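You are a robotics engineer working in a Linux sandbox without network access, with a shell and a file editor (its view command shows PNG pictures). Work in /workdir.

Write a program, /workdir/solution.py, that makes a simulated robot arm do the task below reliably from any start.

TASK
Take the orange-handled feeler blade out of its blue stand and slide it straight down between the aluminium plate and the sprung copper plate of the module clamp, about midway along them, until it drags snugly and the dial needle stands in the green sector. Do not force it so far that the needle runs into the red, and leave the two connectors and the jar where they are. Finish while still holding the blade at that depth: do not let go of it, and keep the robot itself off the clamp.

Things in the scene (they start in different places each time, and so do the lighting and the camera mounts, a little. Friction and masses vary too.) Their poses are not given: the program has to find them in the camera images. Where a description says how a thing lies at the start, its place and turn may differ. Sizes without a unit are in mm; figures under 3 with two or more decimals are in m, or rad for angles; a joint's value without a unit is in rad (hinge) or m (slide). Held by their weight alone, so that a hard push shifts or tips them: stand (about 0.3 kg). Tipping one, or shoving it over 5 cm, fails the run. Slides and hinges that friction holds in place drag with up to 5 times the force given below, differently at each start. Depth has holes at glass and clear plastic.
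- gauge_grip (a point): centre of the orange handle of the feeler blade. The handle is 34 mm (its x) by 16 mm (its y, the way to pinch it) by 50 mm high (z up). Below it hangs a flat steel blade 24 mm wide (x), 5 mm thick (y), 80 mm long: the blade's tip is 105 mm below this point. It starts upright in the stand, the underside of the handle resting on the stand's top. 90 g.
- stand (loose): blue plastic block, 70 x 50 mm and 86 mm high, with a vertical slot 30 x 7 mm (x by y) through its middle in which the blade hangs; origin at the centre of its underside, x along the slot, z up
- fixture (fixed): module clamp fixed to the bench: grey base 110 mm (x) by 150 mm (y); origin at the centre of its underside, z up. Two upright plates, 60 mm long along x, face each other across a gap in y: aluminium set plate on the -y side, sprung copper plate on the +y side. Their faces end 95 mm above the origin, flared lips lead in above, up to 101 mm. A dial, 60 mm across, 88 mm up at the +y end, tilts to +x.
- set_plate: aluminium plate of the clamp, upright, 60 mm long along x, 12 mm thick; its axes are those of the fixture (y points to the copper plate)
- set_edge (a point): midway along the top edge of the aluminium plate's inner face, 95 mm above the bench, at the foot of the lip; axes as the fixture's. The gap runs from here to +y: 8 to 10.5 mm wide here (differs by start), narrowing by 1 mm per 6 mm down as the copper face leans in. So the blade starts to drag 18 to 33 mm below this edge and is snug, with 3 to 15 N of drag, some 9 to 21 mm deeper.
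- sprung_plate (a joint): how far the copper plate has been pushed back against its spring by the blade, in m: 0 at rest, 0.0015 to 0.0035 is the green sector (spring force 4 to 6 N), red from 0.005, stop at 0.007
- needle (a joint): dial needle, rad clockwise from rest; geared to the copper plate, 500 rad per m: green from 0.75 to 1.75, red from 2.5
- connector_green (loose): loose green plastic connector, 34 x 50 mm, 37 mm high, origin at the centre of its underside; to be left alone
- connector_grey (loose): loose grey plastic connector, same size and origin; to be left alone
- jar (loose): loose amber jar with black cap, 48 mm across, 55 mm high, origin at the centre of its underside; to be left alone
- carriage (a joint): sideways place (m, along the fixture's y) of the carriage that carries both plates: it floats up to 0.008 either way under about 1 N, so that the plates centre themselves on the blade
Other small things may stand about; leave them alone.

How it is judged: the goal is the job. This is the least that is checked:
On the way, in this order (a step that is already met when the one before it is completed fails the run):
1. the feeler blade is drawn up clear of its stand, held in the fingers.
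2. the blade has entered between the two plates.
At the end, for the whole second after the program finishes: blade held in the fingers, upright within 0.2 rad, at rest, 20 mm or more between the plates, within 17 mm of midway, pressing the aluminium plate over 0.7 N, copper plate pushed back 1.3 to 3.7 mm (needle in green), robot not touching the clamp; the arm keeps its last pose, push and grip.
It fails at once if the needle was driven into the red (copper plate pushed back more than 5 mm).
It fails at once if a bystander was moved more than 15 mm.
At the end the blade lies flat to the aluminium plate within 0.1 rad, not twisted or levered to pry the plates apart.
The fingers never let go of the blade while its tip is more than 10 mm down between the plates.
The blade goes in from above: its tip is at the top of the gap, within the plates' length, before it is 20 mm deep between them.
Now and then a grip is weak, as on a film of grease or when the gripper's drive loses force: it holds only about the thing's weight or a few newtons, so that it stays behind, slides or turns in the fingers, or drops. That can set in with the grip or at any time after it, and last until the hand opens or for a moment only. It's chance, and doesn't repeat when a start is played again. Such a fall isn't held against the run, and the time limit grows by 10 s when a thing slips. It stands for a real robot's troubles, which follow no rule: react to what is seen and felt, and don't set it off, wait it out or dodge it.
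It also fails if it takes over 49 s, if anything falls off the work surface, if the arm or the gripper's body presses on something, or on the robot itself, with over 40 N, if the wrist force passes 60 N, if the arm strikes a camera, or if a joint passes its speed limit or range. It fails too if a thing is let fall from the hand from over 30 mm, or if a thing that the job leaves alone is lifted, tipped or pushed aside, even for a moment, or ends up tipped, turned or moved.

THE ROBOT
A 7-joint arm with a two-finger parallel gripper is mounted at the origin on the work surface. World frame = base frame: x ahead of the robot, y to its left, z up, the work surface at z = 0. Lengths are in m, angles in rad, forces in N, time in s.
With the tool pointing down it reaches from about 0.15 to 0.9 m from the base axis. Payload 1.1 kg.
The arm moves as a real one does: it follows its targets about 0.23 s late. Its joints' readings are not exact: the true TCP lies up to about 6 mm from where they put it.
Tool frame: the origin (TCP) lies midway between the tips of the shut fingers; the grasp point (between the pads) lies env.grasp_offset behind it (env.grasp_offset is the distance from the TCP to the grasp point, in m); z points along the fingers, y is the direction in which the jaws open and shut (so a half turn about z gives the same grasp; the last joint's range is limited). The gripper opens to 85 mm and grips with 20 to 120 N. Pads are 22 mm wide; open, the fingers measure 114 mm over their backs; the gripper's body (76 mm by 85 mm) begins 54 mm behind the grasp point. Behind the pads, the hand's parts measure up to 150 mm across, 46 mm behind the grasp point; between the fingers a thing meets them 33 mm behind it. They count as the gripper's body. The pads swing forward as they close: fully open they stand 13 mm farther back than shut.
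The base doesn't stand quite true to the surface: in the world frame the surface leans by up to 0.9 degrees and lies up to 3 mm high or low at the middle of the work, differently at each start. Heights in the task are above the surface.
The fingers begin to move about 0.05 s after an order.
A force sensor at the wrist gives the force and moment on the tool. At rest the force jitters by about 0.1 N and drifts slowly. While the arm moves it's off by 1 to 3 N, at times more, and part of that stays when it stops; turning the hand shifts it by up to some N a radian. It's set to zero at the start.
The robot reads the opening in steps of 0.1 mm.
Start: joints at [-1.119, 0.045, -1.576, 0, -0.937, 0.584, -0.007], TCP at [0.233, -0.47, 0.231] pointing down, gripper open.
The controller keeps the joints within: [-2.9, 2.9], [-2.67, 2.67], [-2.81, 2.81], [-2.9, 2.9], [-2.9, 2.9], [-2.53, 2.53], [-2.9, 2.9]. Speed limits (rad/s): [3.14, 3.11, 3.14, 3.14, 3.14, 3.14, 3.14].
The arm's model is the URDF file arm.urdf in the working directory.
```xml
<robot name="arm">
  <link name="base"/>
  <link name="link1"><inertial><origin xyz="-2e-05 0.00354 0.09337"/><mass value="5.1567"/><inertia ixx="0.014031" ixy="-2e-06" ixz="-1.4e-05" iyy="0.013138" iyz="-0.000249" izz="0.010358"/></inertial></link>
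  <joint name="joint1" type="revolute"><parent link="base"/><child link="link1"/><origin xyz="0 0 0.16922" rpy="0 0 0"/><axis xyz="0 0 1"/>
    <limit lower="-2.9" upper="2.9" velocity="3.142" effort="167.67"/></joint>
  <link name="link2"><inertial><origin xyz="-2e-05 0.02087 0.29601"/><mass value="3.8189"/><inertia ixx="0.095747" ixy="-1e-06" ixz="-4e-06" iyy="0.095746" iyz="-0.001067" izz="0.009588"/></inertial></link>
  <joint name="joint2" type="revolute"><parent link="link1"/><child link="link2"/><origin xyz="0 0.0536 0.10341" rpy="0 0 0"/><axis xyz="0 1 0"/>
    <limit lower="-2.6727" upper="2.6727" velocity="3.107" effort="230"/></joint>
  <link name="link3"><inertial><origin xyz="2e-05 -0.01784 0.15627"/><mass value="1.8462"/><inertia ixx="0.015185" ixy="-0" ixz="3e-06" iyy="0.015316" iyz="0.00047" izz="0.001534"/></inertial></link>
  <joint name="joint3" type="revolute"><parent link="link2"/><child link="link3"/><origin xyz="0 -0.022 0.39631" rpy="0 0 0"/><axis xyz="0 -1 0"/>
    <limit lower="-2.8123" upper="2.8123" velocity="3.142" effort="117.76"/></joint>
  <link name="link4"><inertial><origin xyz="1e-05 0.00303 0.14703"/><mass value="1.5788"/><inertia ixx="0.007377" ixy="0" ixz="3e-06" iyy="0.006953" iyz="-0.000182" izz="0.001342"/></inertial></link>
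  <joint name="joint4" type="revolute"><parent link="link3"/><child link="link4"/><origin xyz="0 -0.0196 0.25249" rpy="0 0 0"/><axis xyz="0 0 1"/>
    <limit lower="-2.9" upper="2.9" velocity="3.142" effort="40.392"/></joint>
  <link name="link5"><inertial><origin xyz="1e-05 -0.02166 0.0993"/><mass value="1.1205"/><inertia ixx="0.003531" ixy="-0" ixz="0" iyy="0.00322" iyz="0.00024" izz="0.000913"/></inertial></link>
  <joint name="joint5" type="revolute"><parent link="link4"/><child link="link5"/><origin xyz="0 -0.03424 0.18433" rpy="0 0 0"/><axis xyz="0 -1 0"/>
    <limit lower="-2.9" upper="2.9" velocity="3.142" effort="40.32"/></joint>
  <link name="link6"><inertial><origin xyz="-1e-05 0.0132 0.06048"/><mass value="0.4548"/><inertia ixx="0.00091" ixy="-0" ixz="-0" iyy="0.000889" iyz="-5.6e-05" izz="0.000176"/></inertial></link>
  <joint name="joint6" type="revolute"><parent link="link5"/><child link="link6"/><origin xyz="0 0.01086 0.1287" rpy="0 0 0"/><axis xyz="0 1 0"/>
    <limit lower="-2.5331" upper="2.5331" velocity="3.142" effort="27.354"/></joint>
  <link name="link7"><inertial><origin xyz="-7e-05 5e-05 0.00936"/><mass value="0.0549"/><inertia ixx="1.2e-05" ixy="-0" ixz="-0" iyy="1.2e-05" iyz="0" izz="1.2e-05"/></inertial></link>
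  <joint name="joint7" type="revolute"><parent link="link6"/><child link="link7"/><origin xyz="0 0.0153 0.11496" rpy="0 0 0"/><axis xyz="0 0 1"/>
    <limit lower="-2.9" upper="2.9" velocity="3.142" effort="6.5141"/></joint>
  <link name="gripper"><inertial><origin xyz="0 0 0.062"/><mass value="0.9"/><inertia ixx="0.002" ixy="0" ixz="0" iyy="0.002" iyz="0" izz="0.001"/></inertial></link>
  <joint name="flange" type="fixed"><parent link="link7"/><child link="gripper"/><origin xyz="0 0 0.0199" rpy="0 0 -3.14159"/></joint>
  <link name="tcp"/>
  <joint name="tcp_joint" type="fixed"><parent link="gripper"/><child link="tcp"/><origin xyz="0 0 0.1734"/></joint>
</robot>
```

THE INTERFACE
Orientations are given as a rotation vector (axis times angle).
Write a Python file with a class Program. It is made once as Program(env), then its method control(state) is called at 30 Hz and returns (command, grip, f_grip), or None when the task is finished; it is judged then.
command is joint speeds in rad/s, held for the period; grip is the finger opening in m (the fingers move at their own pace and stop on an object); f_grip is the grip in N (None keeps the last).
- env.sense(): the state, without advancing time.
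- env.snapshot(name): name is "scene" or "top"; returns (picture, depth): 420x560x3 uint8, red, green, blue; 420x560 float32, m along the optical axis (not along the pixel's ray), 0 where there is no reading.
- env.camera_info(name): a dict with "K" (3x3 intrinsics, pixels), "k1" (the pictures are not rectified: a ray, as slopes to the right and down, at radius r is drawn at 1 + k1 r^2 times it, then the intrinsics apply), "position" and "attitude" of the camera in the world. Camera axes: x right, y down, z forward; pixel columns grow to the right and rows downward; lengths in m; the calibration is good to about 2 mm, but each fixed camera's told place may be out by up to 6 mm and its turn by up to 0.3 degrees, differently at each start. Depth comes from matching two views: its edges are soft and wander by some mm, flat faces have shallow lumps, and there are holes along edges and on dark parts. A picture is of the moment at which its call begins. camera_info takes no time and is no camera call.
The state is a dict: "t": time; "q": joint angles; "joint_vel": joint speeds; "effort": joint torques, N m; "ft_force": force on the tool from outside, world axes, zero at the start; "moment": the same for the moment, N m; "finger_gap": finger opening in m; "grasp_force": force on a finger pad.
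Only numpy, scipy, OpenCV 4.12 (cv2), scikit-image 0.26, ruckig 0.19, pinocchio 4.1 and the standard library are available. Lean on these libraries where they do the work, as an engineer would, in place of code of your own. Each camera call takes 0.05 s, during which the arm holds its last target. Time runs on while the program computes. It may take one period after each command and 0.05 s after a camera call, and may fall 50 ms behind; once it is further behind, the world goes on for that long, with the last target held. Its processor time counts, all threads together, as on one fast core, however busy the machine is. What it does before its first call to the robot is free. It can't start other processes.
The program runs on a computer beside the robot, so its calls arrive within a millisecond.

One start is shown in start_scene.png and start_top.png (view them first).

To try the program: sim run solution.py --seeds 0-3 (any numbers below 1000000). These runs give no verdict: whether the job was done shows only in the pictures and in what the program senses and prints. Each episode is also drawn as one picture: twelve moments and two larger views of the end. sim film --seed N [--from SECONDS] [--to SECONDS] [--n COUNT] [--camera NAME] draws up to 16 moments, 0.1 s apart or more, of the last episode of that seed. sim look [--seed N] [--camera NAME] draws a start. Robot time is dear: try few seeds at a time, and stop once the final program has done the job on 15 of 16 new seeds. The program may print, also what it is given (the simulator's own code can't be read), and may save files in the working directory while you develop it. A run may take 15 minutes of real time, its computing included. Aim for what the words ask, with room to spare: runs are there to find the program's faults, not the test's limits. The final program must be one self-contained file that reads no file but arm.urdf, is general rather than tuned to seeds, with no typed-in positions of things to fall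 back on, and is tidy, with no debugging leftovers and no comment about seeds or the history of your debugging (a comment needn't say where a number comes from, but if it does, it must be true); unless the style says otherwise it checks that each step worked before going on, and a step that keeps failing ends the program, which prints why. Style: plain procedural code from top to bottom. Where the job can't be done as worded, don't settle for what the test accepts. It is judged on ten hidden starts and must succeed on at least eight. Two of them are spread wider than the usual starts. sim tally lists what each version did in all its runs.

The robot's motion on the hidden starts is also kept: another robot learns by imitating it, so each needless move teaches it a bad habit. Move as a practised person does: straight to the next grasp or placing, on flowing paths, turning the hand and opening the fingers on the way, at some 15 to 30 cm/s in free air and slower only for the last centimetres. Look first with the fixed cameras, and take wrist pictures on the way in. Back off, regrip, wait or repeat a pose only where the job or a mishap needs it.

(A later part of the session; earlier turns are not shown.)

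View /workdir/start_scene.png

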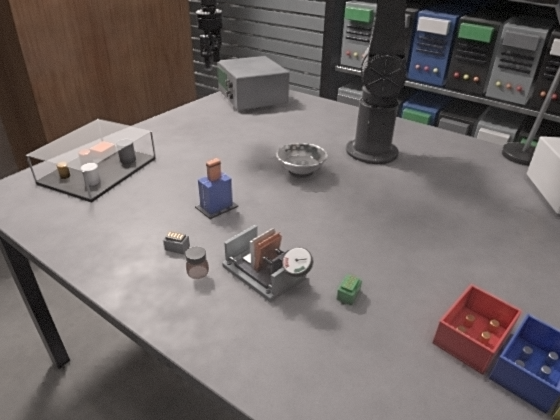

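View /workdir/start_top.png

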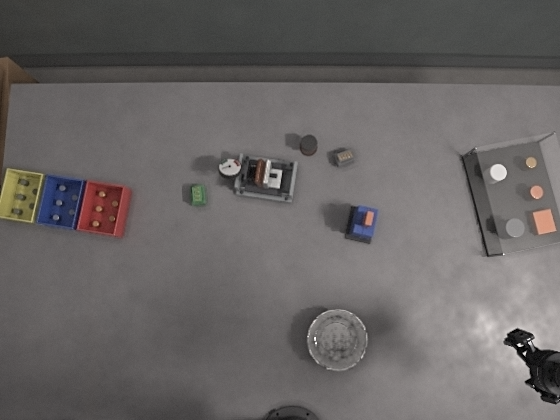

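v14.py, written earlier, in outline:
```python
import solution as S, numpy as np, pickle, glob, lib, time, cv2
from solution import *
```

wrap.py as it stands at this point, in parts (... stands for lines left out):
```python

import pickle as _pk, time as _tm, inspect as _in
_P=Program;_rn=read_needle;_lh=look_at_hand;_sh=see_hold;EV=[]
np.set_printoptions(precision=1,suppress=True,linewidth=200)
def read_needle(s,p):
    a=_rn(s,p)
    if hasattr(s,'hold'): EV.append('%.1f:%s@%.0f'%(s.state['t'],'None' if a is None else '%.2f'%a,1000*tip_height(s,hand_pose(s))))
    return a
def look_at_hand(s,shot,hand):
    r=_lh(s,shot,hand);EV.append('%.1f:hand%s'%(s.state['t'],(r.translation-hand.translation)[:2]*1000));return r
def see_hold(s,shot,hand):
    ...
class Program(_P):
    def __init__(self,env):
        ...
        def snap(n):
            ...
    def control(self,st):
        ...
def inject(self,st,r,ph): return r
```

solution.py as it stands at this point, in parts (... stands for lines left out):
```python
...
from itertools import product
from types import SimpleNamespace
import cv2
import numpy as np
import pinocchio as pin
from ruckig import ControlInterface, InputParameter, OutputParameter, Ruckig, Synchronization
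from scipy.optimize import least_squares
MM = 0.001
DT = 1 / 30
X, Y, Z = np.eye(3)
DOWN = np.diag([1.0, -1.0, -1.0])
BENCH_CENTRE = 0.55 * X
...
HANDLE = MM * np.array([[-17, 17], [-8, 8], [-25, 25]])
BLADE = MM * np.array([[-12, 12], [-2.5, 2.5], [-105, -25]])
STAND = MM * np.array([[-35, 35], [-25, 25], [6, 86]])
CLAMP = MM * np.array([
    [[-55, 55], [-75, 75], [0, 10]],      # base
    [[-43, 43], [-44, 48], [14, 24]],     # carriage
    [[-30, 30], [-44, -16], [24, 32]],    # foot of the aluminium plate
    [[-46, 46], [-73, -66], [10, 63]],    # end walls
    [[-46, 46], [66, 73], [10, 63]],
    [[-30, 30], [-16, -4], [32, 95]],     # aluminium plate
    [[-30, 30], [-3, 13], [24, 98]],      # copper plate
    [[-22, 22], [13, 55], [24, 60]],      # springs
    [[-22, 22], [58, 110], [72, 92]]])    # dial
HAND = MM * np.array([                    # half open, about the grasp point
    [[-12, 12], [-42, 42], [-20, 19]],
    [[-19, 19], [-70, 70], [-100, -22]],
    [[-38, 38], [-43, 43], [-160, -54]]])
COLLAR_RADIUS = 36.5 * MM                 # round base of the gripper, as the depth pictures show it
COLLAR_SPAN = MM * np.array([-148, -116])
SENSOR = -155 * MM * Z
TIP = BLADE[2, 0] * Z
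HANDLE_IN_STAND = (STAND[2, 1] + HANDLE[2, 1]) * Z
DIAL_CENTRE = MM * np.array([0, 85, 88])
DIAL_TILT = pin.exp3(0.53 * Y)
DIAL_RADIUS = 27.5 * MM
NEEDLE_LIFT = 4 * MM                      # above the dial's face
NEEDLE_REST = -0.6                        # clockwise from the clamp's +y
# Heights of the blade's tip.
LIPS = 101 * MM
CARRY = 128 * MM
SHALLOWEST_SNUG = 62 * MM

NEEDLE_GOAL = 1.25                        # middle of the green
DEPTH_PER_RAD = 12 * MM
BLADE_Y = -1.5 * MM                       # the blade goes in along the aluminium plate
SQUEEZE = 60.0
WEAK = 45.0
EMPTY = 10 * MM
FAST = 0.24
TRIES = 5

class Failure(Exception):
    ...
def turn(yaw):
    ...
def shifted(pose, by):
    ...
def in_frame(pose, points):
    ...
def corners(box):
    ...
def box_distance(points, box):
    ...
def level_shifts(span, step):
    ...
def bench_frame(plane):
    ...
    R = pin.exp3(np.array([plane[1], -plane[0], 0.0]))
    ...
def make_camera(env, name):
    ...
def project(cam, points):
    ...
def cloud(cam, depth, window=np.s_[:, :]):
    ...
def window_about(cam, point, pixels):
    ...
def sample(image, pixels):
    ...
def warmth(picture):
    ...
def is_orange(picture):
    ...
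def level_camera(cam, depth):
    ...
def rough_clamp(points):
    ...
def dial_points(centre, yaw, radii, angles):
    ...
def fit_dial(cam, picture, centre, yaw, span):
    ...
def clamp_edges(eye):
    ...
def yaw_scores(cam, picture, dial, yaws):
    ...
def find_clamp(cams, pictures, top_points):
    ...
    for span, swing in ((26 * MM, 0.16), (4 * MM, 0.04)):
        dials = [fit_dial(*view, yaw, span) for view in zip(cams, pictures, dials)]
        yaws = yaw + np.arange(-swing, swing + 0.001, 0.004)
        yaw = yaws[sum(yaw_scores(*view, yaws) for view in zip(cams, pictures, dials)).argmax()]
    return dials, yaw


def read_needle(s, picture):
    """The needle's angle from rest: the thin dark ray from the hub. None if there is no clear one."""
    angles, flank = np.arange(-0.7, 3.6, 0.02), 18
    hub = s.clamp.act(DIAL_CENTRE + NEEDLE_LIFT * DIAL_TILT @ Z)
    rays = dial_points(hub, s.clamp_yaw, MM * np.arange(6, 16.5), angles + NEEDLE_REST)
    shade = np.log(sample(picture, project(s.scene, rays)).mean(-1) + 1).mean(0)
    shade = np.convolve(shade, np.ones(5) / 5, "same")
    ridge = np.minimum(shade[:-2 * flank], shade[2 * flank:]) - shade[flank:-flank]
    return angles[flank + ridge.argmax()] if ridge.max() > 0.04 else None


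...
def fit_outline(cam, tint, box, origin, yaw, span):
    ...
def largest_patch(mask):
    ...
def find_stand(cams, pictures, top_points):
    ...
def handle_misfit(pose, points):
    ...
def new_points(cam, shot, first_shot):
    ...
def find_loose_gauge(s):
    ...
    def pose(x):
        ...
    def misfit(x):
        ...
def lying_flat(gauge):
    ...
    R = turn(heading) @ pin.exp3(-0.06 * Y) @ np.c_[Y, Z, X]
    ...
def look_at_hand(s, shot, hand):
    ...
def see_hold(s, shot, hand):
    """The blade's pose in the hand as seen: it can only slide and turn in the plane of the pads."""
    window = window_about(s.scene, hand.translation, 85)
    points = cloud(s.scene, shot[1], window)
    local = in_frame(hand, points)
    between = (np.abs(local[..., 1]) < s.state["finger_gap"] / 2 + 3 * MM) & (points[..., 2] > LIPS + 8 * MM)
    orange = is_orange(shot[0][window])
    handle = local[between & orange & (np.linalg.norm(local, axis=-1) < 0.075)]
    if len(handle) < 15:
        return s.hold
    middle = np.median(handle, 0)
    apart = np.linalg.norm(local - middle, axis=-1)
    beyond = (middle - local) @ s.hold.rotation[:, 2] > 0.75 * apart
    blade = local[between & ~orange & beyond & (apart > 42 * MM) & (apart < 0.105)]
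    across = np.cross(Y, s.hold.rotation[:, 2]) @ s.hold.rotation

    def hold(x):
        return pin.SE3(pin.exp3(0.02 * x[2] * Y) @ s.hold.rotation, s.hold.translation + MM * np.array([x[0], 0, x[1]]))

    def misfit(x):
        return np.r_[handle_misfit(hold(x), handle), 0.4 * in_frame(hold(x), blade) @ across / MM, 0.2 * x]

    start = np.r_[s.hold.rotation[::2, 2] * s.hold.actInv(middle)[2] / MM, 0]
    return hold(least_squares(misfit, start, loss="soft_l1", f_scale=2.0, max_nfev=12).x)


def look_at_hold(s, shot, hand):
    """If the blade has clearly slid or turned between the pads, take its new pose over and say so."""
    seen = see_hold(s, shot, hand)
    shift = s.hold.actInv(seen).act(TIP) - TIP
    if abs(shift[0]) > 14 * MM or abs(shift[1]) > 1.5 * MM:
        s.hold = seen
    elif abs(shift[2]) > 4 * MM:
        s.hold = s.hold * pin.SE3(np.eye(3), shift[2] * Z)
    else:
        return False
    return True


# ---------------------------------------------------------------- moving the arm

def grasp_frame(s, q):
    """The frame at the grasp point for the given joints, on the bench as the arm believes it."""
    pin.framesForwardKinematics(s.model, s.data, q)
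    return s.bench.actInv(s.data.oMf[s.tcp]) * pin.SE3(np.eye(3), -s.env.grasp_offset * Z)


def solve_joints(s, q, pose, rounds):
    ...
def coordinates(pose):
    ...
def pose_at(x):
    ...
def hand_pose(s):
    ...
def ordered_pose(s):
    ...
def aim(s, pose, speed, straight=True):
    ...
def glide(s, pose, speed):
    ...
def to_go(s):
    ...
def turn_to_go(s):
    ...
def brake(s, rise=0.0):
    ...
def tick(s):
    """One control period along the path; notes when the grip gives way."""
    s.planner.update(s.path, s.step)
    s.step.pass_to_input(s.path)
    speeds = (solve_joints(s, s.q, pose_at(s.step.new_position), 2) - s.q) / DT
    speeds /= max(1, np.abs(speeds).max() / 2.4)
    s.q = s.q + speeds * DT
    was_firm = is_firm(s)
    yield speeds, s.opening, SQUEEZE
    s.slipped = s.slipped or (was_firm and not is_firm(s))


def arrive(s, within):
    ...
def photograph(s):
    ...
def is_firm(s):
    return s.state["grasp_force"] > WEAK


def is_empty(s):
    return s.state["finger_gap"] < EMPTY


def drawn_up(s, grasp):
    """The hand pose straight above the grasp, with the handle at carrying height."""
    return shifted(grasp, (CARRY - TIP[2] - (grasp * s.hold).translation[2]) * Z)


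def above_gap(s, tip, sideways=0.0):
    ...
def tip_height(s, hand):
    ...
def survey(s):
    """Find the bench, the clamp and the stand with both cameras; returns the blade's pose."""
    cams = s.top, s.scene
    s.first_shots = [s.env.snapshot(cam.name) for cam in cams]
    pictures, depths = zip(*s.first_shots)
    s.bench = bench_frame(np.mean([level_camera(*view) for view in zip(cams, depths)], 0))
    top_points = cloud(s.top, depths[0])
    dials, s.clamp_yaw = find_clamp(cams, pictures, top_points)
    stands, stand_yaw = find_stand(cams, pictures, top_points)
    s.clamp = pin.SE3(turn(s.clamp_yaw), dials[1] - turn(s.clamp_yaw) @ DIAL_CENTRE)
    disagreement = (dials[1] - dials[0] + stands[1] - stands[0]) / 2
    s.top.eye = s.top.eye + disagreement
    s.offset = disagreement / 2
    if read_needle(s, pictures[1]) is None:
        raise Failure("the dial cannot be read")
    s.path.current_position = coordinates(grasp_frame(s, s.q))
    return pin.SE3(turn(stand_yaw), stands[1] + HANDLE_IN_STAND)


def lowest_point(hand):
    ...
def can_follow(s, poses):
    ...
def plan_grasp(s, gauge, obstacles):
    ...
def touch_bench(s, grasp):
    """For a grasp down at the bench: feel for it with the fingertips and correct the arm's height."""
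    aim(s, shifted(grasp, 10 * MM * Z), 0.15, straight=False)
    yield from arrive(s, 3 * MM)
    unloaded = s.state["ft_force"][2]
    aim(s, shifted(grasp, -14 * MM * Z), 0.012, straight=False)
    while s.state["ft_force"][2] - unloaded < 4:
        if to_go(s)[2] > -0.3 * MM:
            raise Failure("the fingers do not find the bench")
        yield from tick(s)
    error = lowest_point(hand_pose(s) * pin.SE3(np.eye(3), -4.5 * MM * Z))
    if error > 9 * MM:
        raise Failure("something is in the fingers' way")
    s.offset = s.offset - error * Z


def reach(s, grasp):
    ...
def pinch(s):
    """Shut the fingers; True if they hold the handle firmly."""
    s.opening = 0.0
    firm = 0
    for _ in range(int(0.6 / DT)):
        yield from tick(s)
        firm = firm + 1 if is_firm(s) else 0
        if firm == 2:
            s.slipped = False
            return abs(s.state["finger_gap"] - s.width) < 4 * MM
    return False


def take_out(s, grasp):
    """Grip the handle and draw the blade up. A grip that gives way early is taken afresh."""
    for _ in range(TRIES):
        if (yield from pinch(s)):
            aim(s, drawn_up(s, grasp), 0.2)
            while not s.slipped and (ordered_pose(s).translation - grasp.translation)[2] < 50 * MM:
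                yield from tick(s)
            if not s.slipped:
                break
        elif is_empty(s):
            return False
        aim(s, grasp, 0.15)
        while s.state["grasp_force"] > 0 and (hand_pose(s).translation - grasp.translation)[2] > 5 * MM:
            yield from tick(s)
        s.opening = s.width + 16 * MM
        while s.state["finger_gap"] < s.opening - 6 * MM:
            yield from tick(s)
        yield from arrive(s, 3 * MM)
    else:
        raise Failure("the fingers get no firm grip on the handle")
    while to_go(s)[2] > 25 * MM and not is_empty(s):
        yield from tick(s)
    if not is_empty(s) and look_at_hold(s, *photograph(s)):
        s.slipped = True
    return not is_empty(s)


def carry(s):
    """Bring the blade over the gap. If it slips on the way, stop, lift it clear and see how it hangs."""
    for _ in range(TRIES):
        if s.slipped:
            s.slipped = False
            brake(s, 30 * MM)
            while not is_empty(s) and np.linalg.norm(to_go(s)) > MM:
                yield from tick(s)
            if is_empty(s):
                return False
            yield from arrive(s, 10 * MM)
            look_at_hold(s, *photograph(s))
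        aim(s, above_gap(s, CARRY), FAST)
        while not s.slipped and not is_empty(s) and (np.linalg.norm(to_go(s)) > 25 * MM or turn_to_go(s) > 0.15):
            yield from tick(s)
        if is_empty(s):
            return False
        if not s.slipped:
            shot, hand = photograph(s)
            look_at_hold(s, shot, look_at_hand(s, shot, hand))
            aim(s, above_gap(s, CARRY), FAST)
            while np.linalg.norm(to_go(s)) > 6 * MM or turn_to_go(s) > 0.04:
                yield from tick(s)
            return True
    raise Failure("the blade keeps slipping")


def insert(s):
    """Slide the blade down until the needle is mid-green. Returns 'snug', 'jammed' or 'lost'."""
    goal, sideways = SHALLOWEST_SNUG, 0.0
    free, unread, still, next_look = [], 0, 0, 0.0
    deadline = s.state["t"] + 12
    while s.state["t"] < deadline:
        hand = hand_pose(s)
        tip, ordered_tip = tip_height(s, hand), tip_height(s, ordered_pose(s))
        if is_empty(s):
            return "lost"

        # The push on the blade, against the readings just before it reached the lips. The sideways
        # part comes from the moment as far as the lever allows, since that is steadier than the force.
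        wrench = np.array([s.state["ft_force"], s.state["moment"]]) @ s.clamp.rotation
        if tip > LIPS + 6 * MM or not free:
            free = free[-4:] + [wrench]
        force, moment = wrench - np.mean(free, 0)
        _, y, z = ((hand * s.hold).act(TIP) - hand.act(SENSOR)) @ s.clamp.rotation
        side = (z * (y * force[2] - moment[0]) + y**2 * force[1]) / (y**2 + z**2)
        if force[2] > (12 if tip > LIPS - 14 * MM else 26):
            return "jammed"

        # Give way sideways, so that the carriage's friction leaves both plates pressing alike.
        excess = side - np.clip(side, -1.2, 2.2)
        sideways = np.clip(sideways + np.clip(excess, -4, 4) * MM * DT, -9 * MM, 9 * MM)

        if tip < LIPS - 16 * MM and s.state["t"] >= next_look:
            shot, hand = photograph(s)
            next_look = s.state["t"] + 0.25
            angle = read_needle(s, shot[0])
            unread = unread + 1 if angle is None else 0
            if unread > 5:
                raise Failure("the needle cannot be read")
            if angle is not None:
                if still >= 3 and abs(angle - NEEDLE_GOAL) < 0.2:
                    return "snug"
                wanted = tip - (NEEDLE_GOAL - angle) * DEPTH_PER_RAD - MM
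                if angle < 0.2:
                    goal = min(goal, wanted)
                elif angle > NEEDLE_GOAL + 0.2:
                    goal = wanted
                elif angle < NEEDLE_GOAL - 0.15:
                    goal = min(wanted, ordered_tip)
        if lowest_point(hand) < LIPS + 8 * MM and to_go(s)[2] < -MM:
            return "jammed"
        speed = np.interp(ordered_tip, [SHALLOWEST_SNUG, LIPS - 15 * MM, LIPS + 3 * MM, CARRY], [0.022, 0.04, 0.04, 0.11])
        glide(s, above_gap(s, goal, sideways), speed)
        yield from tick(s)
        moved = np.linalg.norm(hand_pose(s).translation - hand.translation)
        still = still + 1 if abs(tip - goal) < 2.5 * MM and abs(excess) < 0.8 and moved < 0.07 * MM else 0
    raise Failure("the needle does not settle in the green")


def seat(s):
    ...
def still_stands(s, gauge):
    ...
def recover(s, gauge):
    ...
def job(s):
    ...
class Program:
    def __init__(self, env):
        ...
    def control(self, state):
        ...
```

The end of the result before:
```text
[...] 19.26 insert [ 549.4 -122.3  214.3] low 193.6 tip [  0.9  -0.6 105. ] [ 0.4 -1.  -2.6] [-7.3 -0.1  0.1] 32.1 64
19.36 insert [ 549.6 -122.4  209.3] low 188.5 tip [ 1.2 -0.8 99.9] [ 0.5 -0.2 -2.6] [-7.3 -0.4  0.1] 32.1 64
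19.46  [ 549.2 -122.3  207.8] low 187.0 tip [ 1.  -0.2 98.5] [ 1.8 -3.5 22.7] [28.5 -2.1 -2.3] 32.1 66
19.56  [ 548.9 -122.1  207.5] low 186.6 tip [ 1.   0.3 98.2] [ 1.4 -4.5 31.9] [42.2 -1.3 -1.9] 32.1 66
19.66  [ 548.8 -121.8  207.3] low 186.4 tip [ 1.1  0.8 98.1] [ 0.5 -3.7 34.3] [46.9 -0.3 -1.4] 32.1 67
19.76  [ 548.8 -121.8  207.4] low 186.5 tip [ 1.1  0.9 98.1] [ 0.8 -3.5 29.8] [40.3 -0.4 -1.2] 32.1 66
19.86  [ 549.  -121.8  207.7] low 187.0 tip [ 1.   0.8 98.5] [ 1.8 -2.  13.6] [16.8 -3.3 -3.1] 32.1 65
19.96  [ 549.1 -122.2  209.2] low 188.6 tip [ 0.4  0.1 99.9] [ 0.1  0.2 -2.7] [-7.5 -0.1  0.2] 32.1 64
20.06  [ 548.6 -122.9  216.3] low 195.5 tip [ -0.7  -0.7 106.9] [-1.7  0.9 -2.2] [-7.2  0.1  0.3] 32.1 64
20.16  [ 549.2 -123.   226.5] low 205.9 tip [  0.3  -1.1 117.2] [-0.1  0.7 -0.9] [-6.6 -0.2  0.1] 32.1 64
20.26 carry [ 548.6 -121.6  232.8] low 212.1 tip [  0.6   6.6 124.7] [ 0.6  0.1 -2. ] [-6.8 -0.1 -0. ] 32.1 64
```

```bash
cd /workdir; cat > v18.py <<'E'
from v14 import *
import sys
d=pickle.load(open('data/run_%s.pkl'%sys.argv[1],'rb'));sh=d['shots'];s,g=mk(d['info'],{n:r for n,t,r in sh[:2]},d['log'][0]['q'])
im=np.zeros((1100,1920,3),np.uint8)
for k,tt in enumerate(map(float,sys.argv[2:])):
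    n,t,shot=min(sh,key=lambda x:abs(x[1]-tt));l=[l for l in d['log'] if l['t']>=t-1e-6][0];hand=pin.SE3(l['T']);H=pin.SE3(l['hold']);G=hand*H
    w=window_about(s.scene,hand.translation,85);P=cloud(s.scene,shot[1],w);L=in_frame(G,P);o=is_orange(shot[0][w]);m=(abs(L[...,0])<.03)&(abs(L[...,1])<.03)&(L[...,2]<.03)&(L[...,2]>-.118)
    for ax in(0,1):
        ox,oy=120+480*k+240*ax,130
        for b in(HANDLE,BLADE): cv2.rectangle(im,(int(ox+b[ax,0]*4000),int(oy-b[2,0]*4000)),(int(ox+b[ax,1]*4000),int(oy-b[2,1]*4000)),(0,120,0))
        for p,c in zip(L[m],o[m]): cv2.circle(im,(int(ox+p[ax]*4000),int(oy-p[2]*4000)),1,(0,140,255) if c else (255,255,255),-1)
    u,v=project(s.scene,G.act(TIP*.4)).astype(int)-40;z=cv2.resize(shot[0][v:v+80,u:u+80,::-1],None,fx=6,fy=6,interpolation=cv2.INTER_CUBIC)
    for b in(HANDLE,BLADE): cv2.polylines(z,[cv2.convexHull(((project(s.scene,corners(b)@G.rotation.T+G.translation)-[u,v]+.5)*6).astype(np.int32))],True,(0,255,0))
    im[620:,480*k:480*k+480]=z
cv2.imwrite('t.png',im)
E
python3 v18.py 384437 15.4 16.1 18.3 20.3
```

View /workdir/t.png

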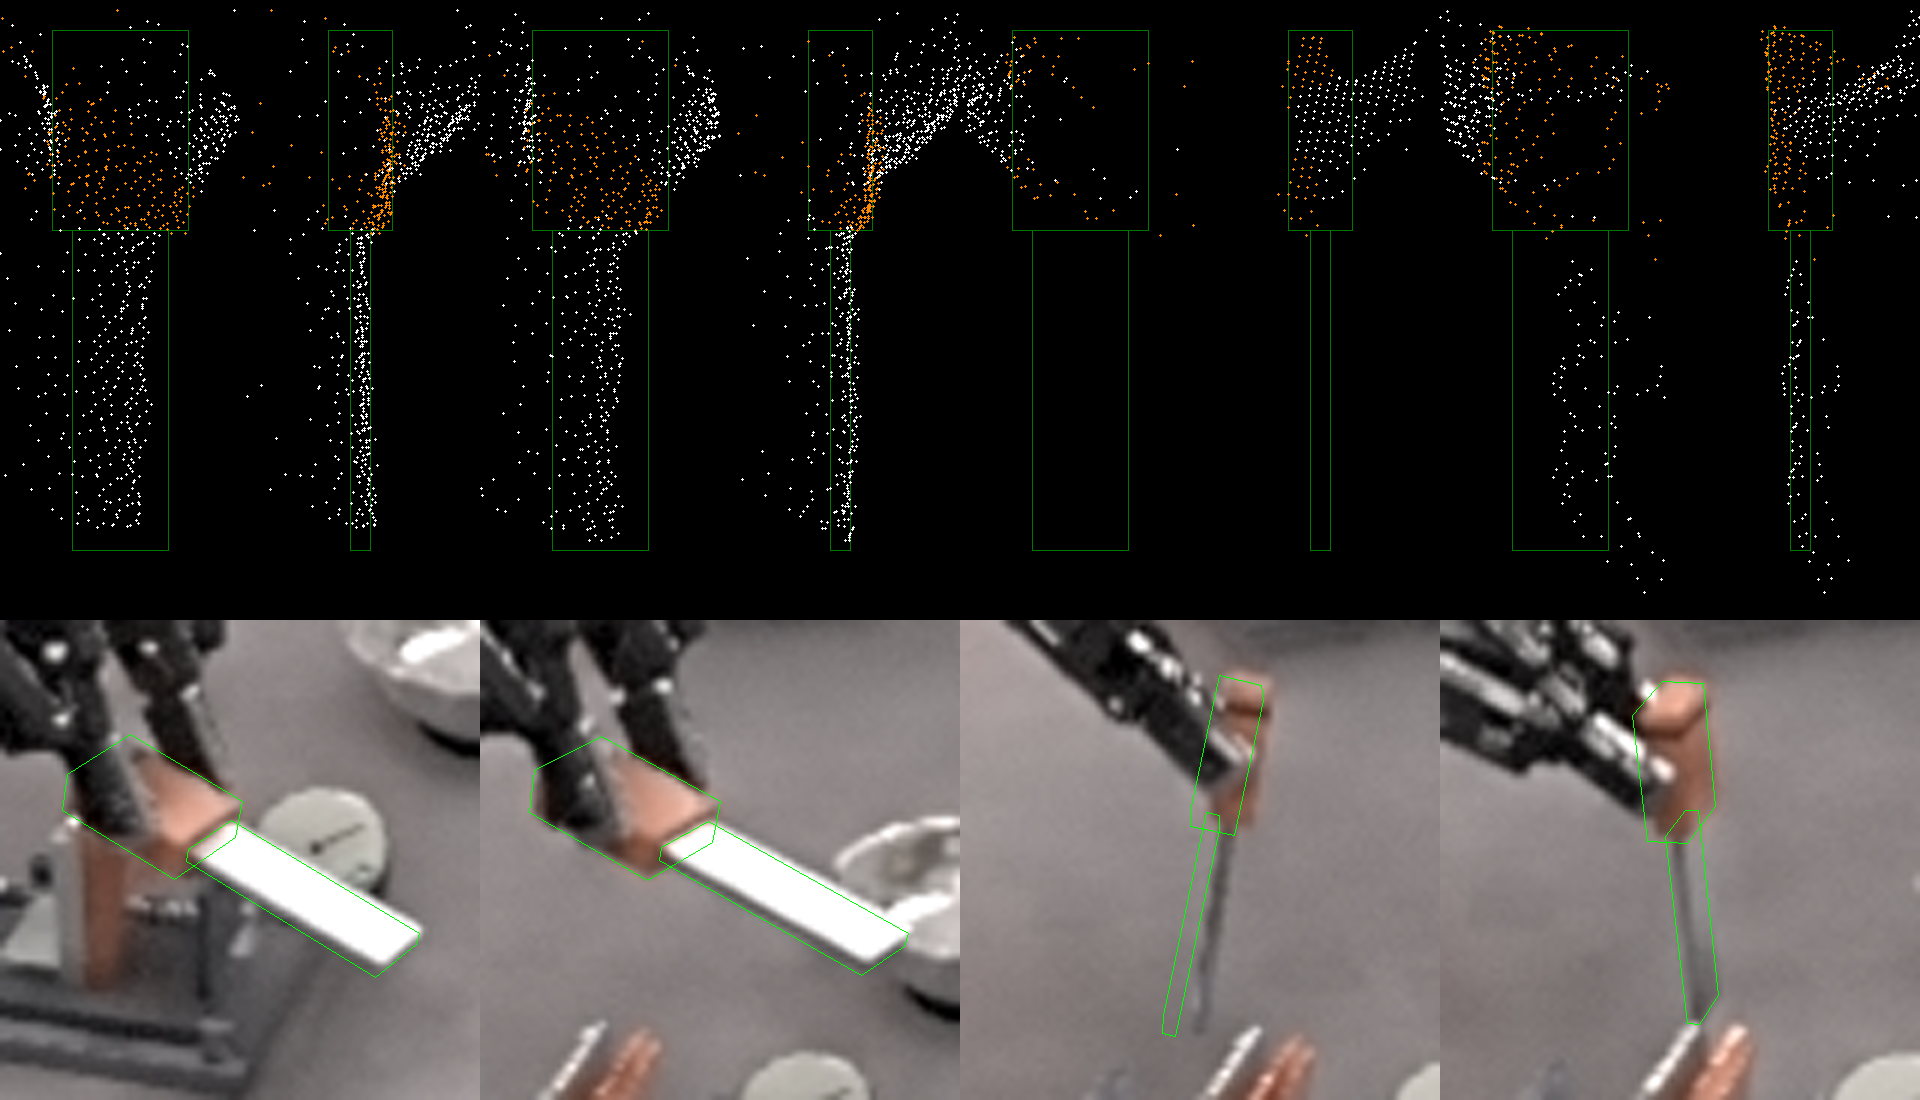

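```bash
cd /workdir; python3 - <<'E'
exec(open('ed.py').read())
rep('''    across = np.cross(Y, s.hold.rotation[:, 2]) @ s.hold.rotation
''','''    if len(blade) < 25:  # edge-on it leaves no depth, so keep the line it is known to have
        blade = s.hold.translation + np.outer(np.linspace(-0.03, -0.1, 300), s.hold.rotation[:, 2])
    across = np.cross(Y, s.hold.rotation[:, 2]) @ s.hold.rotation * [0.4, 1.2, 0]
''')
rep("0.4 * in_frame(hold(x), blade) @ across / MM","in_frame(hold(x), blade) @ across / MM")
rep("-14 * MM * Z), 0.012","-22 * MM * Z), 0.012")
rep("aim(s, shifted(grasp, 10 * MM * Z), 0.15","aim(s, shifted(grasp, 7 * MM * Z), 0.15")
rep('''        if not s.slipped:
            shot, hand = photograph(s)
''','''        if not s.slipped:
            if s.hold.rotation[2, 2] > -0.95:  # a slanted hand is still swinging round
                yield from arrive(s, 2 * MM)
            shot, hand = photograph(s)
''')
save()
E
(cat solution.py wrap.py; echo "WEAK=0.3") > dev.py; sim run dev.py --seeds 20-29 | grep -v -e drawn -e printed
```

```text
seed 20: ran (10.43 s, 0.2 s of it while the program computed)
  peaks (forces smoothed over 0.04 s; joint_speed as a share of its limit): {'wrist_N': 6.32, 'joint_speed': 0.21}
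    The blade is snug and the needle is in the green.
    390363 
      0.0 reach 2.5:hand[-1.9 -1.6] 
      3.5 take_out/pinch 
      3.9 take_out 4.5:hold[-6.5  0.  -0.8]/0.03 
      4.5 carry 6.0:hand[0.2 3.4] 6.0:hold[-4.4  0.   0.2]/0.01 
      6.2 insert 7.3:-0.14@85 7.5:-0.16@77 7.8:-0.06@71 8.0:0.42@66 8.3:0.80@61 8.5:1.14@57 8.8:1.30@56 9.0:1.34@55 
      9.0 
      END tip [ 0.6 -1.9 55.3] F [0.1 0.6 3.3] side 0.7 [0.0 2.4] Mz 0.05 My 0.02 lip Fz 8.5 y [ 0.6 -1.3] grip 59 tcpz 145
seed 21: ran (12.62 s, 0.28 s of it while the program computed)
  peaks (forces smoothed over 0.04 s; joint_speed as a share of its limit): {'wrist_N': 6.6, 'joint_speed': 0.2}
    The blade is snug and the needle is in the green.
    417304 
      0.0 reach 2.0:hand[-1.5  1.1] 
      3.0 take_out/pinch 
      3.4 take_out 4.0:hold[ 1.5  0.  -2.3]/0.04 
      4.0 carry 5.1:hand[-1.  -0.3] 5.1:hold[-1.3  0.  -0.4]/0.00 
      5.3 insert 6.4:-0.06@85 6.6:-0.06@77 6.9:-0.06@71 7.1:-0.04@65 7.4:0.26@61 7.6:0.46@56 7.9:0.76@52 8.1:0.94@48 8.4:3.18@46 8.6:1.26@45 8.9:1.26@45 9.1:1.10@48 9.4:0.60@55 9.6:0.26@60 9.9:0.22@60 10.1:0.26@59 10.4:0.74@52 10.6:1.06@48 10.9:1.26@46 11.1:1.28@46 
      11.1 
      END tip [ 1.  -3.3 45.7] F [-0.9  0.7  4. ] side 0.3 [-3.5 2.9] Mz 0.12 My -0.06 lip Fz 0.8 y [ 0.5 -2. ] grip 60 tcpz 135
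seed 22: ran (11.04 s, 0.19 s of it while the program computed)
  peaks (forces smoothed over 0.04 s; joint_speed as a share of its limit): {'wrist_N': 5.1, 'joint_speed': 0.2}
    The blade is snug and the needle is in the green.
    380939 
      0.0 reach 2.9:hand[-4.6  0.3] 
      3.9 take_out/pinch 
      4.3 take_out 4.9:hold[ 1.   0.  -1.1]/0.03 
      4.9 carry 6.1:hand[-3.9 -1.4] 6.1:hold[-16.4   0.    1.9]/0.19 
      6.5 insert 7.6:0.02@84 7.9:0.20@76 8.1:0.46@70 8.4:0.60@65 8.6:0.80@61 8.9:1.02@58 9.1:1.16@56 9.4:1.24@55 9.6:1.28@55 
      9.6 
      END tip [ 0.4 -2.9 54.7] F [0.1 3.8 4.6] side 2.5 [-4.1 2.6] Mz 0.11 My -0.15 lip Fz 0.9 y [ 0.5 -1.9] grip 61 tcpz 144
seed 23: ran (9.77 s, 0.18 s of it while the program computed)
  peaks (forces smoothed over 0.04 s; joint_speed as a share of its limit): {'wrist_N': 4.99, 'joint_speed': 0.24}
    The blade is snug and the needle is in the green.
    385229 
      0.0 reach 2.0:hand[-4.9 -1. ] 
      3.1 take_out/pinch 
      3.5 take_out 4.1:hold[-0.5  0.   2.1]/0.00 
      4.1 carry 5.5:hand[ 1.6 -1.7] 5.5:hold[-3.3  0.   1.2]/0.03 
      5.7 insert 6.8:0.04@84 7.1:0.08@76 7.3:0.50@70 7.6:0.88@65 7.8:1.12@62 8.1:1.20@60 8.4:1.24@60 
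      8.4 
      END tip [ 0.2 -0.4 60.2] F [0.  2.6 3.8] side 1.8 [-0.0 3.8] Mz -0.07 My 0.02 lip Fz 2.4 y [ 0.5 -1.9] grip 61 tcpz 150
seed 24: ran (13.65 s, 0.17 s of it while the program computed)
  peaks (forces smoothed over 0.04 s; joint_speed as a share of its limit): {'wrist_N': 6.95, 'joint_speed': 0.2}
    The blade is snug and the needle is in the green.
    379556 
      0.0 reach 2.7:hand[-4.3  4.8] 
      3.7 take_out/pinch 
      4.1 take_out 4.3:WEAK25 4.7:end0 
      4.7 recover 
      5.1 reach 5.4:hand[ 1.1 -0.3] 
      6.5 take_out/pinch 
      6.8 take_out 7.5:hold[-6.6  0.   0.1]/0.03 
      7.5 carry 8.5:hand[-0.1  1.4] 8.5:hold[-8.5  0.   0.7]/0.06 
      8.7 insert 9.8:-0.08@85 10.0:-0.08@77 10.2:-0.08@71 10.5:-0.06@66 10.8:0.16@61 11.0:0.46@56 11.2:0.78@52 11.5:1.02@48 11.8:1.18@46 12.0:1.22@45 12.2:1.28@45 
      12.2 
      END tip [ 0.6 -2.5 45. ] F [-0.1 -0.1  3.9] side 0.5 [-3.1 0.5] Mz 0.07 My 0.04 lip Fz 0.9 y [ 0.4 -1.1] grip 59 tcpz 134
seed 25: ran (8.98 s, 0.17 s of it while the program computed)
  peaks (forces smoothed over 0.04 s; joint_speed as a share of its limit): {'wrist_N': 6.31, 'joint_speed': 0.29}
    The blade is snug and the needle is in the green.
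    390893 
      0.0 reach 1.5:hand[-7.7 -1.8] 
      2.6 take_out/pinch 
      3.0 take_out 3.6:hold[-0.6  0.  -3.4]/0.01 
      3.6 carry 4.8:hand[-1.5  0.7] 4.8:hold[-4.8  0.   0.4]/0.03 
      5.0 insert 6.1:0.14@85 6.3:0.14@77 6.6:0.16@71 6.8:0.60@66 7.1:1.00@61 7.3:1.18@58 7.6:1.26@58 
      7.6 
      END tip [ 0.6 -0.4 57.7] F [-0.4  3.4  4.5] side 1.9 [-0.1 4.2] Mz -0.12 My -0.02 lip Fz 4.5 y [ 0.4 -2.4] grip 59 tcpz 147
seed 26: ran (10.2 s, 0.2 s of it while the program computed)
  peaks (forces smoothed over 0.04 s; joint_speed as a share of its limit): {'wrist_N': 2.78, 'joint_speed': 0.21}
    The blade is snug and the needle is in the green.
    408660 
      0.0 reach 1.5:hand[-2.4 -0.9] 
      2.5 take_out/pinch 
      2.9 take_out 3.5:hold[-6.1  0.   1.3]/0.04 
      3.5 carry 5.2:hand[-0.1  1. ] 5.2:hold[-11.2   0.    1.8]/0.09 
      5.4 insert 6.5:0.00@85 6.8:0.00@77 7.0:0.00@71 7.2:0.00@65 7.5:0.16@61 7.8:0.56@56 8.0:0.84@52 8.2:1.16@49 8.5:1.26@47 8.8:1.28@47 
      8.8 
      END tip [ 0.7 -1.5 46.8] F [ 0.4 -0.8  2.8] side -0.9 [-0.9 0.1] Mz -0.07 My 0.00 lip Fz 0.6 y [ 0.1 -0.8] grip 61 tcpz 136
seed 27: ran (11.63 s, 0.15 s of it while the program computed)
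  peaks (forces smoothed over 0.04 s; joint_speed as a share of its limit): {'wrist_N': 3.26, 'joint_speed': 0.21}
    The blade is snug and the needle is in the green.
    368078 
      0.0 reach 2.7:hand[ 3.6 -3. ] 
      3.7 take_out/pinch 
      4.1 take_out 4.7:hold[-5.   0.  -0.7]/0.00 
      4.7 carry 6.4:hand[-1.5  4.6] 6.4:hold[-0.9  0.  -0.3]/0.03 
      6.6 insert 7.7:0.02@84 8.0:0.02@76 8.2:0.02@70 8.5:0.02@65 8.7:0.10@60 9.0:0.38@56 9.2:0.64@51 9.5:0.96@47 9.7:1.12@44 10.0:1.36@43 10.2:1.36@43 
      10.2 
      END tip [ 0.7 -2.3 43.3] F [ 0.2 -1.3  2. ] side -1.7 [-2.2 0.0] Mz -0.04 My 0.04 lip Fz 0.0 y [ 0.6 -1.2] grip 61 tcpz 133
seed 28: ran (9.56 s, 0.14 s of it while the program computed)
  peaks (forces smoothed over 0.04 s; joint_speed as a share of its limit): {'wrist_N': 2.95, 'joint_speed': 0.49}
    The blade is snug and the needle is in the green.
    390546 
      0.0 reach 2.0:hand[-2.8  6.3] 
      3.0 take_out/pinch 
      3.4 take_out 4.1:hold[-2.1  0.   1. ]/0.02 
      4.1 carry 4.9:hand[-0.  -1.5] 4.9:hold[1.7 0.  0.8]/0.03 
      5.1 insert 6.2:-0.02@84 6.4:-0.02@76 6.7:-0.02@70 6.9:0.16@65 7.2:0.46@60 7.4:0.70@56 7.7:1.00@52 7.9:1.16@49 8.2:1.16@49 
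      8.2 
      END tip [ 0.8 -1.5 48.7] F [-0.9 -0.2  3.3] side -1.2 [-1.7 0.1] Mz -0.09 My -0.01 lip Fz 0.7 y [ 0.7 -1.7] grip 61 tcpz 138
seed 29: ran (9.9 s, 0.18 s of it while the program computed)
  peaks (forces smoothed over 0.04 s; joint_speed as a share of its limit): {'wrist_N': 7.24, 'joint_speed': 0.21}
    The blade is snug and the needle is in the green.
    404278 
      0.0 reach 1.4:hand[3.2 2. ] 
      2.4 take_out/pinch 
      2.7 take_out 3.4:hold[-10.2   0.   -0.7]/0.07 
      3.4 carry 4.7:hand[-2.7 -3.3] 4.7:hold[-2.6  0.  -0.5]/0.00 
      4.9 insert 6.0:-0.08@84 6.2:-0.08@76 6.5:-0.08@70 6.8:-0.08@65 7.0:0.22@60 7.2:0.54@56 7.5:0.82@51 7.8:1.04@48 8.0:1.26@46 8.2:1.24@45 8.5:1.26@45 
      8.5 
      END tip [ 0.9 -1.5 45.2] F [0.2 1.1 3.7] side 1.3 [-1.7 1.3] Mz 0.12 My -0.05 lip Fz 1.3 y [ 0.5 -1.8] grip 59 tcpz 135
10 run
```

```bash
cd /workdir; cat > v19.py <<'E'
from v14 import *
import sys,os
o=[];pickle_out=[]
for f in sorted(glob.glob('data/run_*')):
    d=pickle.load(open(f,'rb'));sh=d['shots']
    I=[l['t'] for l in d['log'] if l['ph']=='insert']
    if not I: continue
    s,g=mk(d['info'],{n:r for n,t,r in sh[:2]},d['log'][0]['q'])
    G=np.dstack([*np.mgrid[-32:32:.5,-32:32:.5],np.zeros((128,128))])*MM
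    uv=project(s.scene,s.clamp.act(DIAL_CENTRE+NEEDLE_LIFT*DIAL_TILT@Z)+G@(turn(s.clamp_yaw)@DIAL_TILT).T)
    pics=[sh[1][2][0]]+[r[0] for n,t,r in sh if t>I[0]];pickle_out.append((f,s,pics))
    txt=[]
    for p in pics:
        angles, flank = np.arange(-0.7, 3.6, 0.02), 18
        hub = s.clamp.act(DIAL_CENTRE + NEEDLE_LIFT * DIAL_TILT @ Z)
        rays = dial_points(hub, s.clamp_yaw, MM * np.arange(6, 16.5), angles + NEEDLE_REST)
        shade = np.convolve(np.log(sample(p, project(s.scene, rays)).mean(-1) + 1).mean(0), np.ones(5) / 5, "same")
        r = np.minimum(shade[:-2 * flank], shade[2 * flank:]) - shade[flank:-flank];a=angles[flank:-flank];i=r.argmax()
        txt.append('%.2f(%.0f/%.0f)'%(a[i],100*r[i],100*r[abs(a-a[i])>.4].max()))
    print(f[9:15],' '.join(txt))
    sel=[pics[0]]+(pics[8:11] if '417304' in f else pics[-4:-1])
    o.append(np.hstack([sample(p,uv)[...,::-1] for p in sel]))
while len(o)%3:o.append(o[0]*0)
cv2.imwrite('t.png',np.vstack([np.hstack(o[k:k+3]) for k in range(0,len(o),3)]))
E
python3 v19.py
```

View /workdir/t.png

```text
368078 0.04(11/2) 0.02(11/2) 0.02(11/2) 0.02(11/2) 0.02(11/2) 0.10(29/2) 0.38(16/2) 0.64(8/2) 0.96(7/2) 1.12(4/2) 1.36(7/2) 1.36(10/2) 1.36(10/2) 1.36(10/2)
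375057 0.06(16/1) 0.10(14/3) 0.08(16/3) 0.10(18/2) 0.30(40/2) 0.60(28/3) 0.84(24/2) 1.02(21/2) 1.14(20/3) 1.14(17/3) 1.16(15/3) 1.16(16/3) 1.16(16/3) 1.16(15/2) 1.18(15/3) 1.18(14/3) 1.18(14/3)
377213 -0.04(27/2) -0.08(35/2) -0.06(28/2) -0.08(32/3) 0.16(36/3) 0.44(34/3) 0.72(25/2) 1.06(23/2) 1.20(15/2) 1.20(16/2) 1.20(16/2)
379556 0.06(17/1) -0.08(22/-1) -0.08(22/-1) -0.08(22/-1) -0.06(19/-2) 0.16(26/-2) 0.46(21/-1) 0.78(14/1) 1.02(8/1) 1.18(9/1) 1.22(11/1) 1.28(8/1) 1.28(9/1) 1.28(9/1)
380939 0.02(17/0) 0.02(18/1) 0.20(12/1) 0.46(14/1) 0.60(17/2) 0.80(16/2) 1.02(13/2) 1.16(11/2) 1.24(9/2) 1.28(11/2) 1.26(11/2) 1.26(11/2)
384437 0.10(17/0) 0.12(19/1) 0.12(19/1) 0.12(19/1) 0.24(15/1) 0.66(13/1) 0.98(15/1) 1.16(7/1) 1.24(8/1) 1.28(7/1) 1.28(7/0) 1.28(7/0)
385229 0.04(20/3) 0.04(20/3) 0.08(25/2) 0.50(26/3) 0.88(19/2) 1.12(19/2) 1.20(17/2) 1.24(18/2) 1.24(17/2) 1.24(17/2)
390363 0.06(11/3) -0.14(15/-1) -0.16(17/-1) -0.06(17/-1) 0.42(15/-1) 0.80(12/-1) 1.14(7/-0) 1.30(12/-1) 1.34(10/-0) 1.34(10/-1) 1.34(10/-1)
390546 -0.02(21/5) -0.02(22/5) -0.02(22/5) -0.02(22/5) 0.16(27/5) 0.46(23/5) 0.70(12/5) 1.00(12/5) 1.16(14/5) 1.16(10/5) 1.30(10/5) 1.30(10/5)
390893 0.14(21/3) 0.14(13/1) 0.14(9/1) 0.16(17/1) 0.60(22/1) 1.00(20/1) 1.18(18/1) 1.26(16/0) 1.28(16/1) 1.28(16/1)
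404278 -0.04(21/2) -0.08(36/2) -0.08(36/2) -0.08(35/2) -0.08(36/2) 0.22(37/2) 0.54(30/2) 0.82(22/3) 1.04(16/3) 1.26(9/4) 1.24(15/2) 1.26(15/2) 1.26(15/2) 1.26(15/2)
408660 0.00(32/-0) 0.00(36/1) 0.00(36/1) 0.00(36/1) 0.00(36/1) 0.16(31/1) 0.56(35/1) 0.84(27/2) 1.16(35/2) 1.26(18/1) 1.28(27/1) 1.28(25/1) 1.28(25/1)
417304 -0.06(41/1) -0.06(42/1) -0.06(42/2) -0.06(43/1) -0.04(26/1) 0.26(36/3) 0.46(24/5) 0.76(16/6) 0.94(12/7) 3.18(7/7) 1.26(9/6) 1.26(11/6) 1.10(15/1) 0.60(18/1) 0.26(36/1) 0.22(30/1) 0.26(30/1) 0.74(16/1) 1.06(14/1) 1.26(14/1) 1.28(14/1) 1.28(14/1) 1.28(14/1)
```

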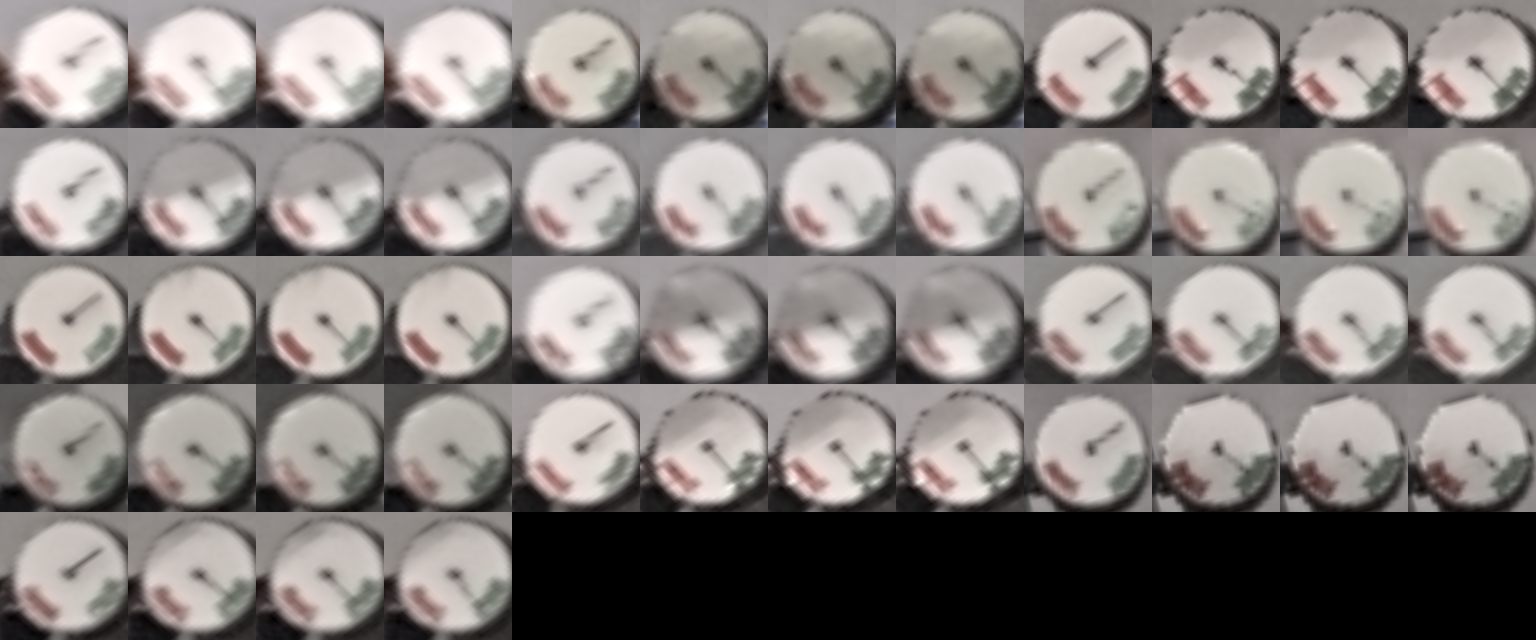

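```bash
cd /workdir; python3 - <<'E'
exec(open('ed.py').read())
rep('''def read_needle(s, picture):
    """The needle's angle from rest: the thin dark ray from the hub. None if there is no clear one."""
    angles, flank = np.arange(-0.7, 3.6, 0.02), 18''','''def read_needle(s, picture, expected):
    """The needle's angle from rest: the thin dark ray from the hub. None if there is no clear one.
    A ray far from the expected angle has to be twice as clear."""
    angles, flank = np.arange(-0.7, 2.75, 0.02), 18''')
rep('''    return angles[flank + ridge.argmax()] if ridge.max() > 0.04 else None''','''    angles = angles[flank:-flank]
    ridge[np.abs(angles - expected) > 0.6] /= 2
    return angles[ridge.argmax()] if ridge.max() > 0.03 else None''')
rep("read_needle(s, pictures[1]) is None","read_needle(s, pictures[1], 0.0) is None")
rep("angle = read_needle(s, shot[0])","angle = read_needle(s, shot[0], max(0, NEEDLE_GOAL - (tip - goal) / DEPTH_PER_RAD))")
between('def look_at_hold','# ---------------------------------------------------------------- moving','''def look_at_hold(s, shot, hand):
    """Take over what has clearly changed in how the blade is held; True if it has slid in the fingers."""
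    seen = see_hold(s, shot, hand)
    shift = s.hold.actInv(seen).act(TIP) - TIP
    slid = abs(shift[2]) > 4.5 * MM
    s.disturbed = s.disturbed or slid
    view = hand.actInv(s.scene.eye)
    turn_shows = abs(view[1]) > 0.5 * np.linalg.norm(view)
    if is_slanted(s) or (s.disturbed and turn_shows and abs(shift[0]) > 12 * MM):
        s.hold = seen
    elif slid:
        s.hold = s.hold * pin.SE3(np.eye(3), shift[2] * Z)
    return slid


''')
rep("    s.slipped = s.slipped or (was_firm and not is_firm(s))","    if was_firm and not is_firm(s):\n        s.slipped = s.disturbed = True")
rep("            s.slipped = False\n            return abs(","            s.slipped = s.disturbed = False\n            return abs(")
rep("if s.hold.rotation[2, 2] > -0.95:  # a slanted hand is still swinging round","if is_slanted(s):  # the hand is still swinging round")
rep("def drawn_up(",'''def is_slanted(s):
    """Whether the blade is held otherwise than straight down and across its thickness."""
    return s.hold.rotation[2, 2] > -0.9 or s.width > 20 * MM


def drawn_up(''')
rep("BLADE_Y = -1.5 * MM                       # the blade goes in along the aluminium plate","BLADE_Y = -1.0 * MM                       # a little towards the aluminium plate from the gap's middle")
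save()
s=open('wrap.py').read().replace("def read_needle(s,p):\n    a=_rn(s,p)","def read_needle(s,p,e):\n    a=_rn(s,p,e)");open('wrap.py','w').write(s)
E
cat > inj_loose.py <<'E'

def inject(self,st,r,ph):
    if r is not None and ph=='insert' and (getattr(self,'on',0) or tip_height(self.s,hand_pose(self.s))<80):
        self.on=1;return r[0],0.0168,20
    return r
E
cat solution.py wrap.py inj_loose.py > dev.py; sim run dev.py --seeds 30-32 | grep -v -e printed
```

```text
seed 30: ran (27.8 s, 0.33 s of it while the program computed)
  peaks (forces smoothed over 0.04 s; joint_speed as a share of its limit): {'wrist_N': 39.4, 'joint_speed': 0.71}
    The blade is snug and the needle is in the green.
    369467 
      0.0 reach 1.6:hand[-3.4 -0.6] 
      2.6 take_out/pinch 
      3.0 take_out 3.6:hold[-2.6  0.  -2.3]/0.01 
      3.6 carry 5.8:hand[ 0.6 -1.1] 5.8:hold[-4.1  0.  -0.2]/0.03 
      6.0 insert 6.2:WEAK3 6.2:end0 7.0:0.10@85 7.3:0.10@77 7.5:0.10@71 7.8:0.10@65 8.0:0.10@61 8.3:0.10@56 8.5:0.10@52 8.8:0.10@48 9.0:0.10@43 9.3:0.10@39 9.5:0.10@34 9.8:0.10@30 10.0:0.10@25 10.3:0.10@21 
      10.4  
      11.9 recover 
      13.5 reach 14.6:hand[-0.8  2.6] 
      14.7 reach/touch_bench 
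      17.6 reach 
      18.3 take_out/pinch 
      18.6 take_out 19.8:hold[ 0.   0.8 -1.1]/0.01 
      19.8 carry 22.4:hand[0.5 0. ] 22.4:hold[0.  2.7 3.1]/0.00 
      22.4 insert 23.6:0.10@84 23.8:0.14@76 24.1:0.18@70 24.3:0.36@65 24.6:0.56@60 24.8:0.74@56 25.1:0.92@52 25.3:1.06@50 25.6:1.08@48 25.8:1.16@47 26.1:1.22@46 26.3:1.22@46 
      26.3 
      END tip [ 0.6 -1.2 45.6] F [-0.3 -1.2  3.5] side -1.1 [-3.3 0.2] Mz -0.10 My -0.01 lip Fz 1.1 y [ 0.7 -1.4] grip 62 tcpz 141
seed 31: ran (26.02 s, 0.33 s of it while the program computed)
  peaks (forces smoothed over 0.04 s; joint_speed as a share of its limit): {'wrist_N': 8.16, 'joint_speed': 0.41}
    Stopping: the needle cannot be read.
    362238 
      0.0 reach 2.8:hand[ 2.8 -2.2] 
      3.8 take_out/pinch 
      4.2 take_out 
      5.7 take_out/pinch 5.9:WEAK1 5.9:end61 
      6.0 take_out 6.6:hold[ 0.5  0.  -1.5]/0.03 
      6.6 carry 8.2:hand[0.1 0.2] 8.2:hold[-2.5  0.  -1.2]/0.01 
      8.3 insert 9.4:0.00@84 9.7:0.00@76 9.9:0.00@70 10.2:0.00@65 10.4:0.02@60 10.7:0.02@56 10.9:0.02@51 11.2:0.02@47 11.4:0.02@42 11.7:0.02@38 11.9:0.02@34 12.2:0.02@29 12.4:0.02@25 12.7:0.02@20 
      12.7  
      14.2 recover 
      16.2 reach 17.7:hand[ 0.4 -0.2] 
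      18.8 take_out/pinch 18.9:WEAK15 19.0:end57 
      19.0 take_out 19.7:hold[ 0.  11.2 24.7]/0.14 
      19.7 carry 20.3:hold[ 0.  -4.3 -7.7]/0.04 21.6:hand[1.7 2.6] 21.6:hold[  0.    0.4 -17.3]/0.03 
      21.9 insert 23.1:0.84@84 23.3:None@76 23.6:None@75 23.8:None@75 24.1:None@75 24.3:None@75 24.6:None@75 
      24.6 
      END tip [ 0.3 -1.4 75.2] F [1.1 0.1 2.6] side 0.1 [-0.7 0.5] Mz 0.16 My 0.08 lip Fz 10.6 y [ 0.6 -0.4] grip 60 tcpz 166
seed 32: ran (16.9 s, 0.35 s of it while the program computed)
  peaks (forces smoothed over 0.04 s; joint_speed as a share of its limit): {'wrist_N': 8.66, 'joint_speed': 0.21}
    Stopping: the handle lies where the fingers cannot get at it.
    386289 
      0.0 reach 3.0:hand[-5.4  4.2] 
      4.1 take_out/pinch 
      4.5 take_out 5.1:hold[-1.3  0.  -0.5]/0.02 
      5.1 carry 6.4:hand[0.6 0.8] 6.4:hold[-1.7  0.   1.7]/0.01 
      6.6 insert 7.7:0.48@84 7.9:0.48@76 8.2:0.46@74 8.4:0.46@70 8.7:0.46@66 8.9:0.46@62 9.2:0.46@58 9.4:0.46@53 9.7:0.46@49 9.9:0.46@45 10.2:0.46@41 10.4:0.46@37 10.7:0.46@33 10.9:0.46@28 11.2:0.46@24 11.4:0.46@20 
      11.5  
      13.0 recover 
      15.3 
      END tip [ 0.7 -1.1 20.1] F [-0.2 -0.3  0.7] side -0.0 [-0.1 0.1] Mz -0.01 My -0.01 lip Fz 0.9 y [ 0.4 -0.7] grip 0 tcpz 280
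seed 30 drawn, picture: /workdir/pics/film_49_30.png
seed 31 drawn, picture: /workdir/pics/film_49_31.png
seed 32 drawn, picture: /workdir/pics/film_49_32.png
3 run
```

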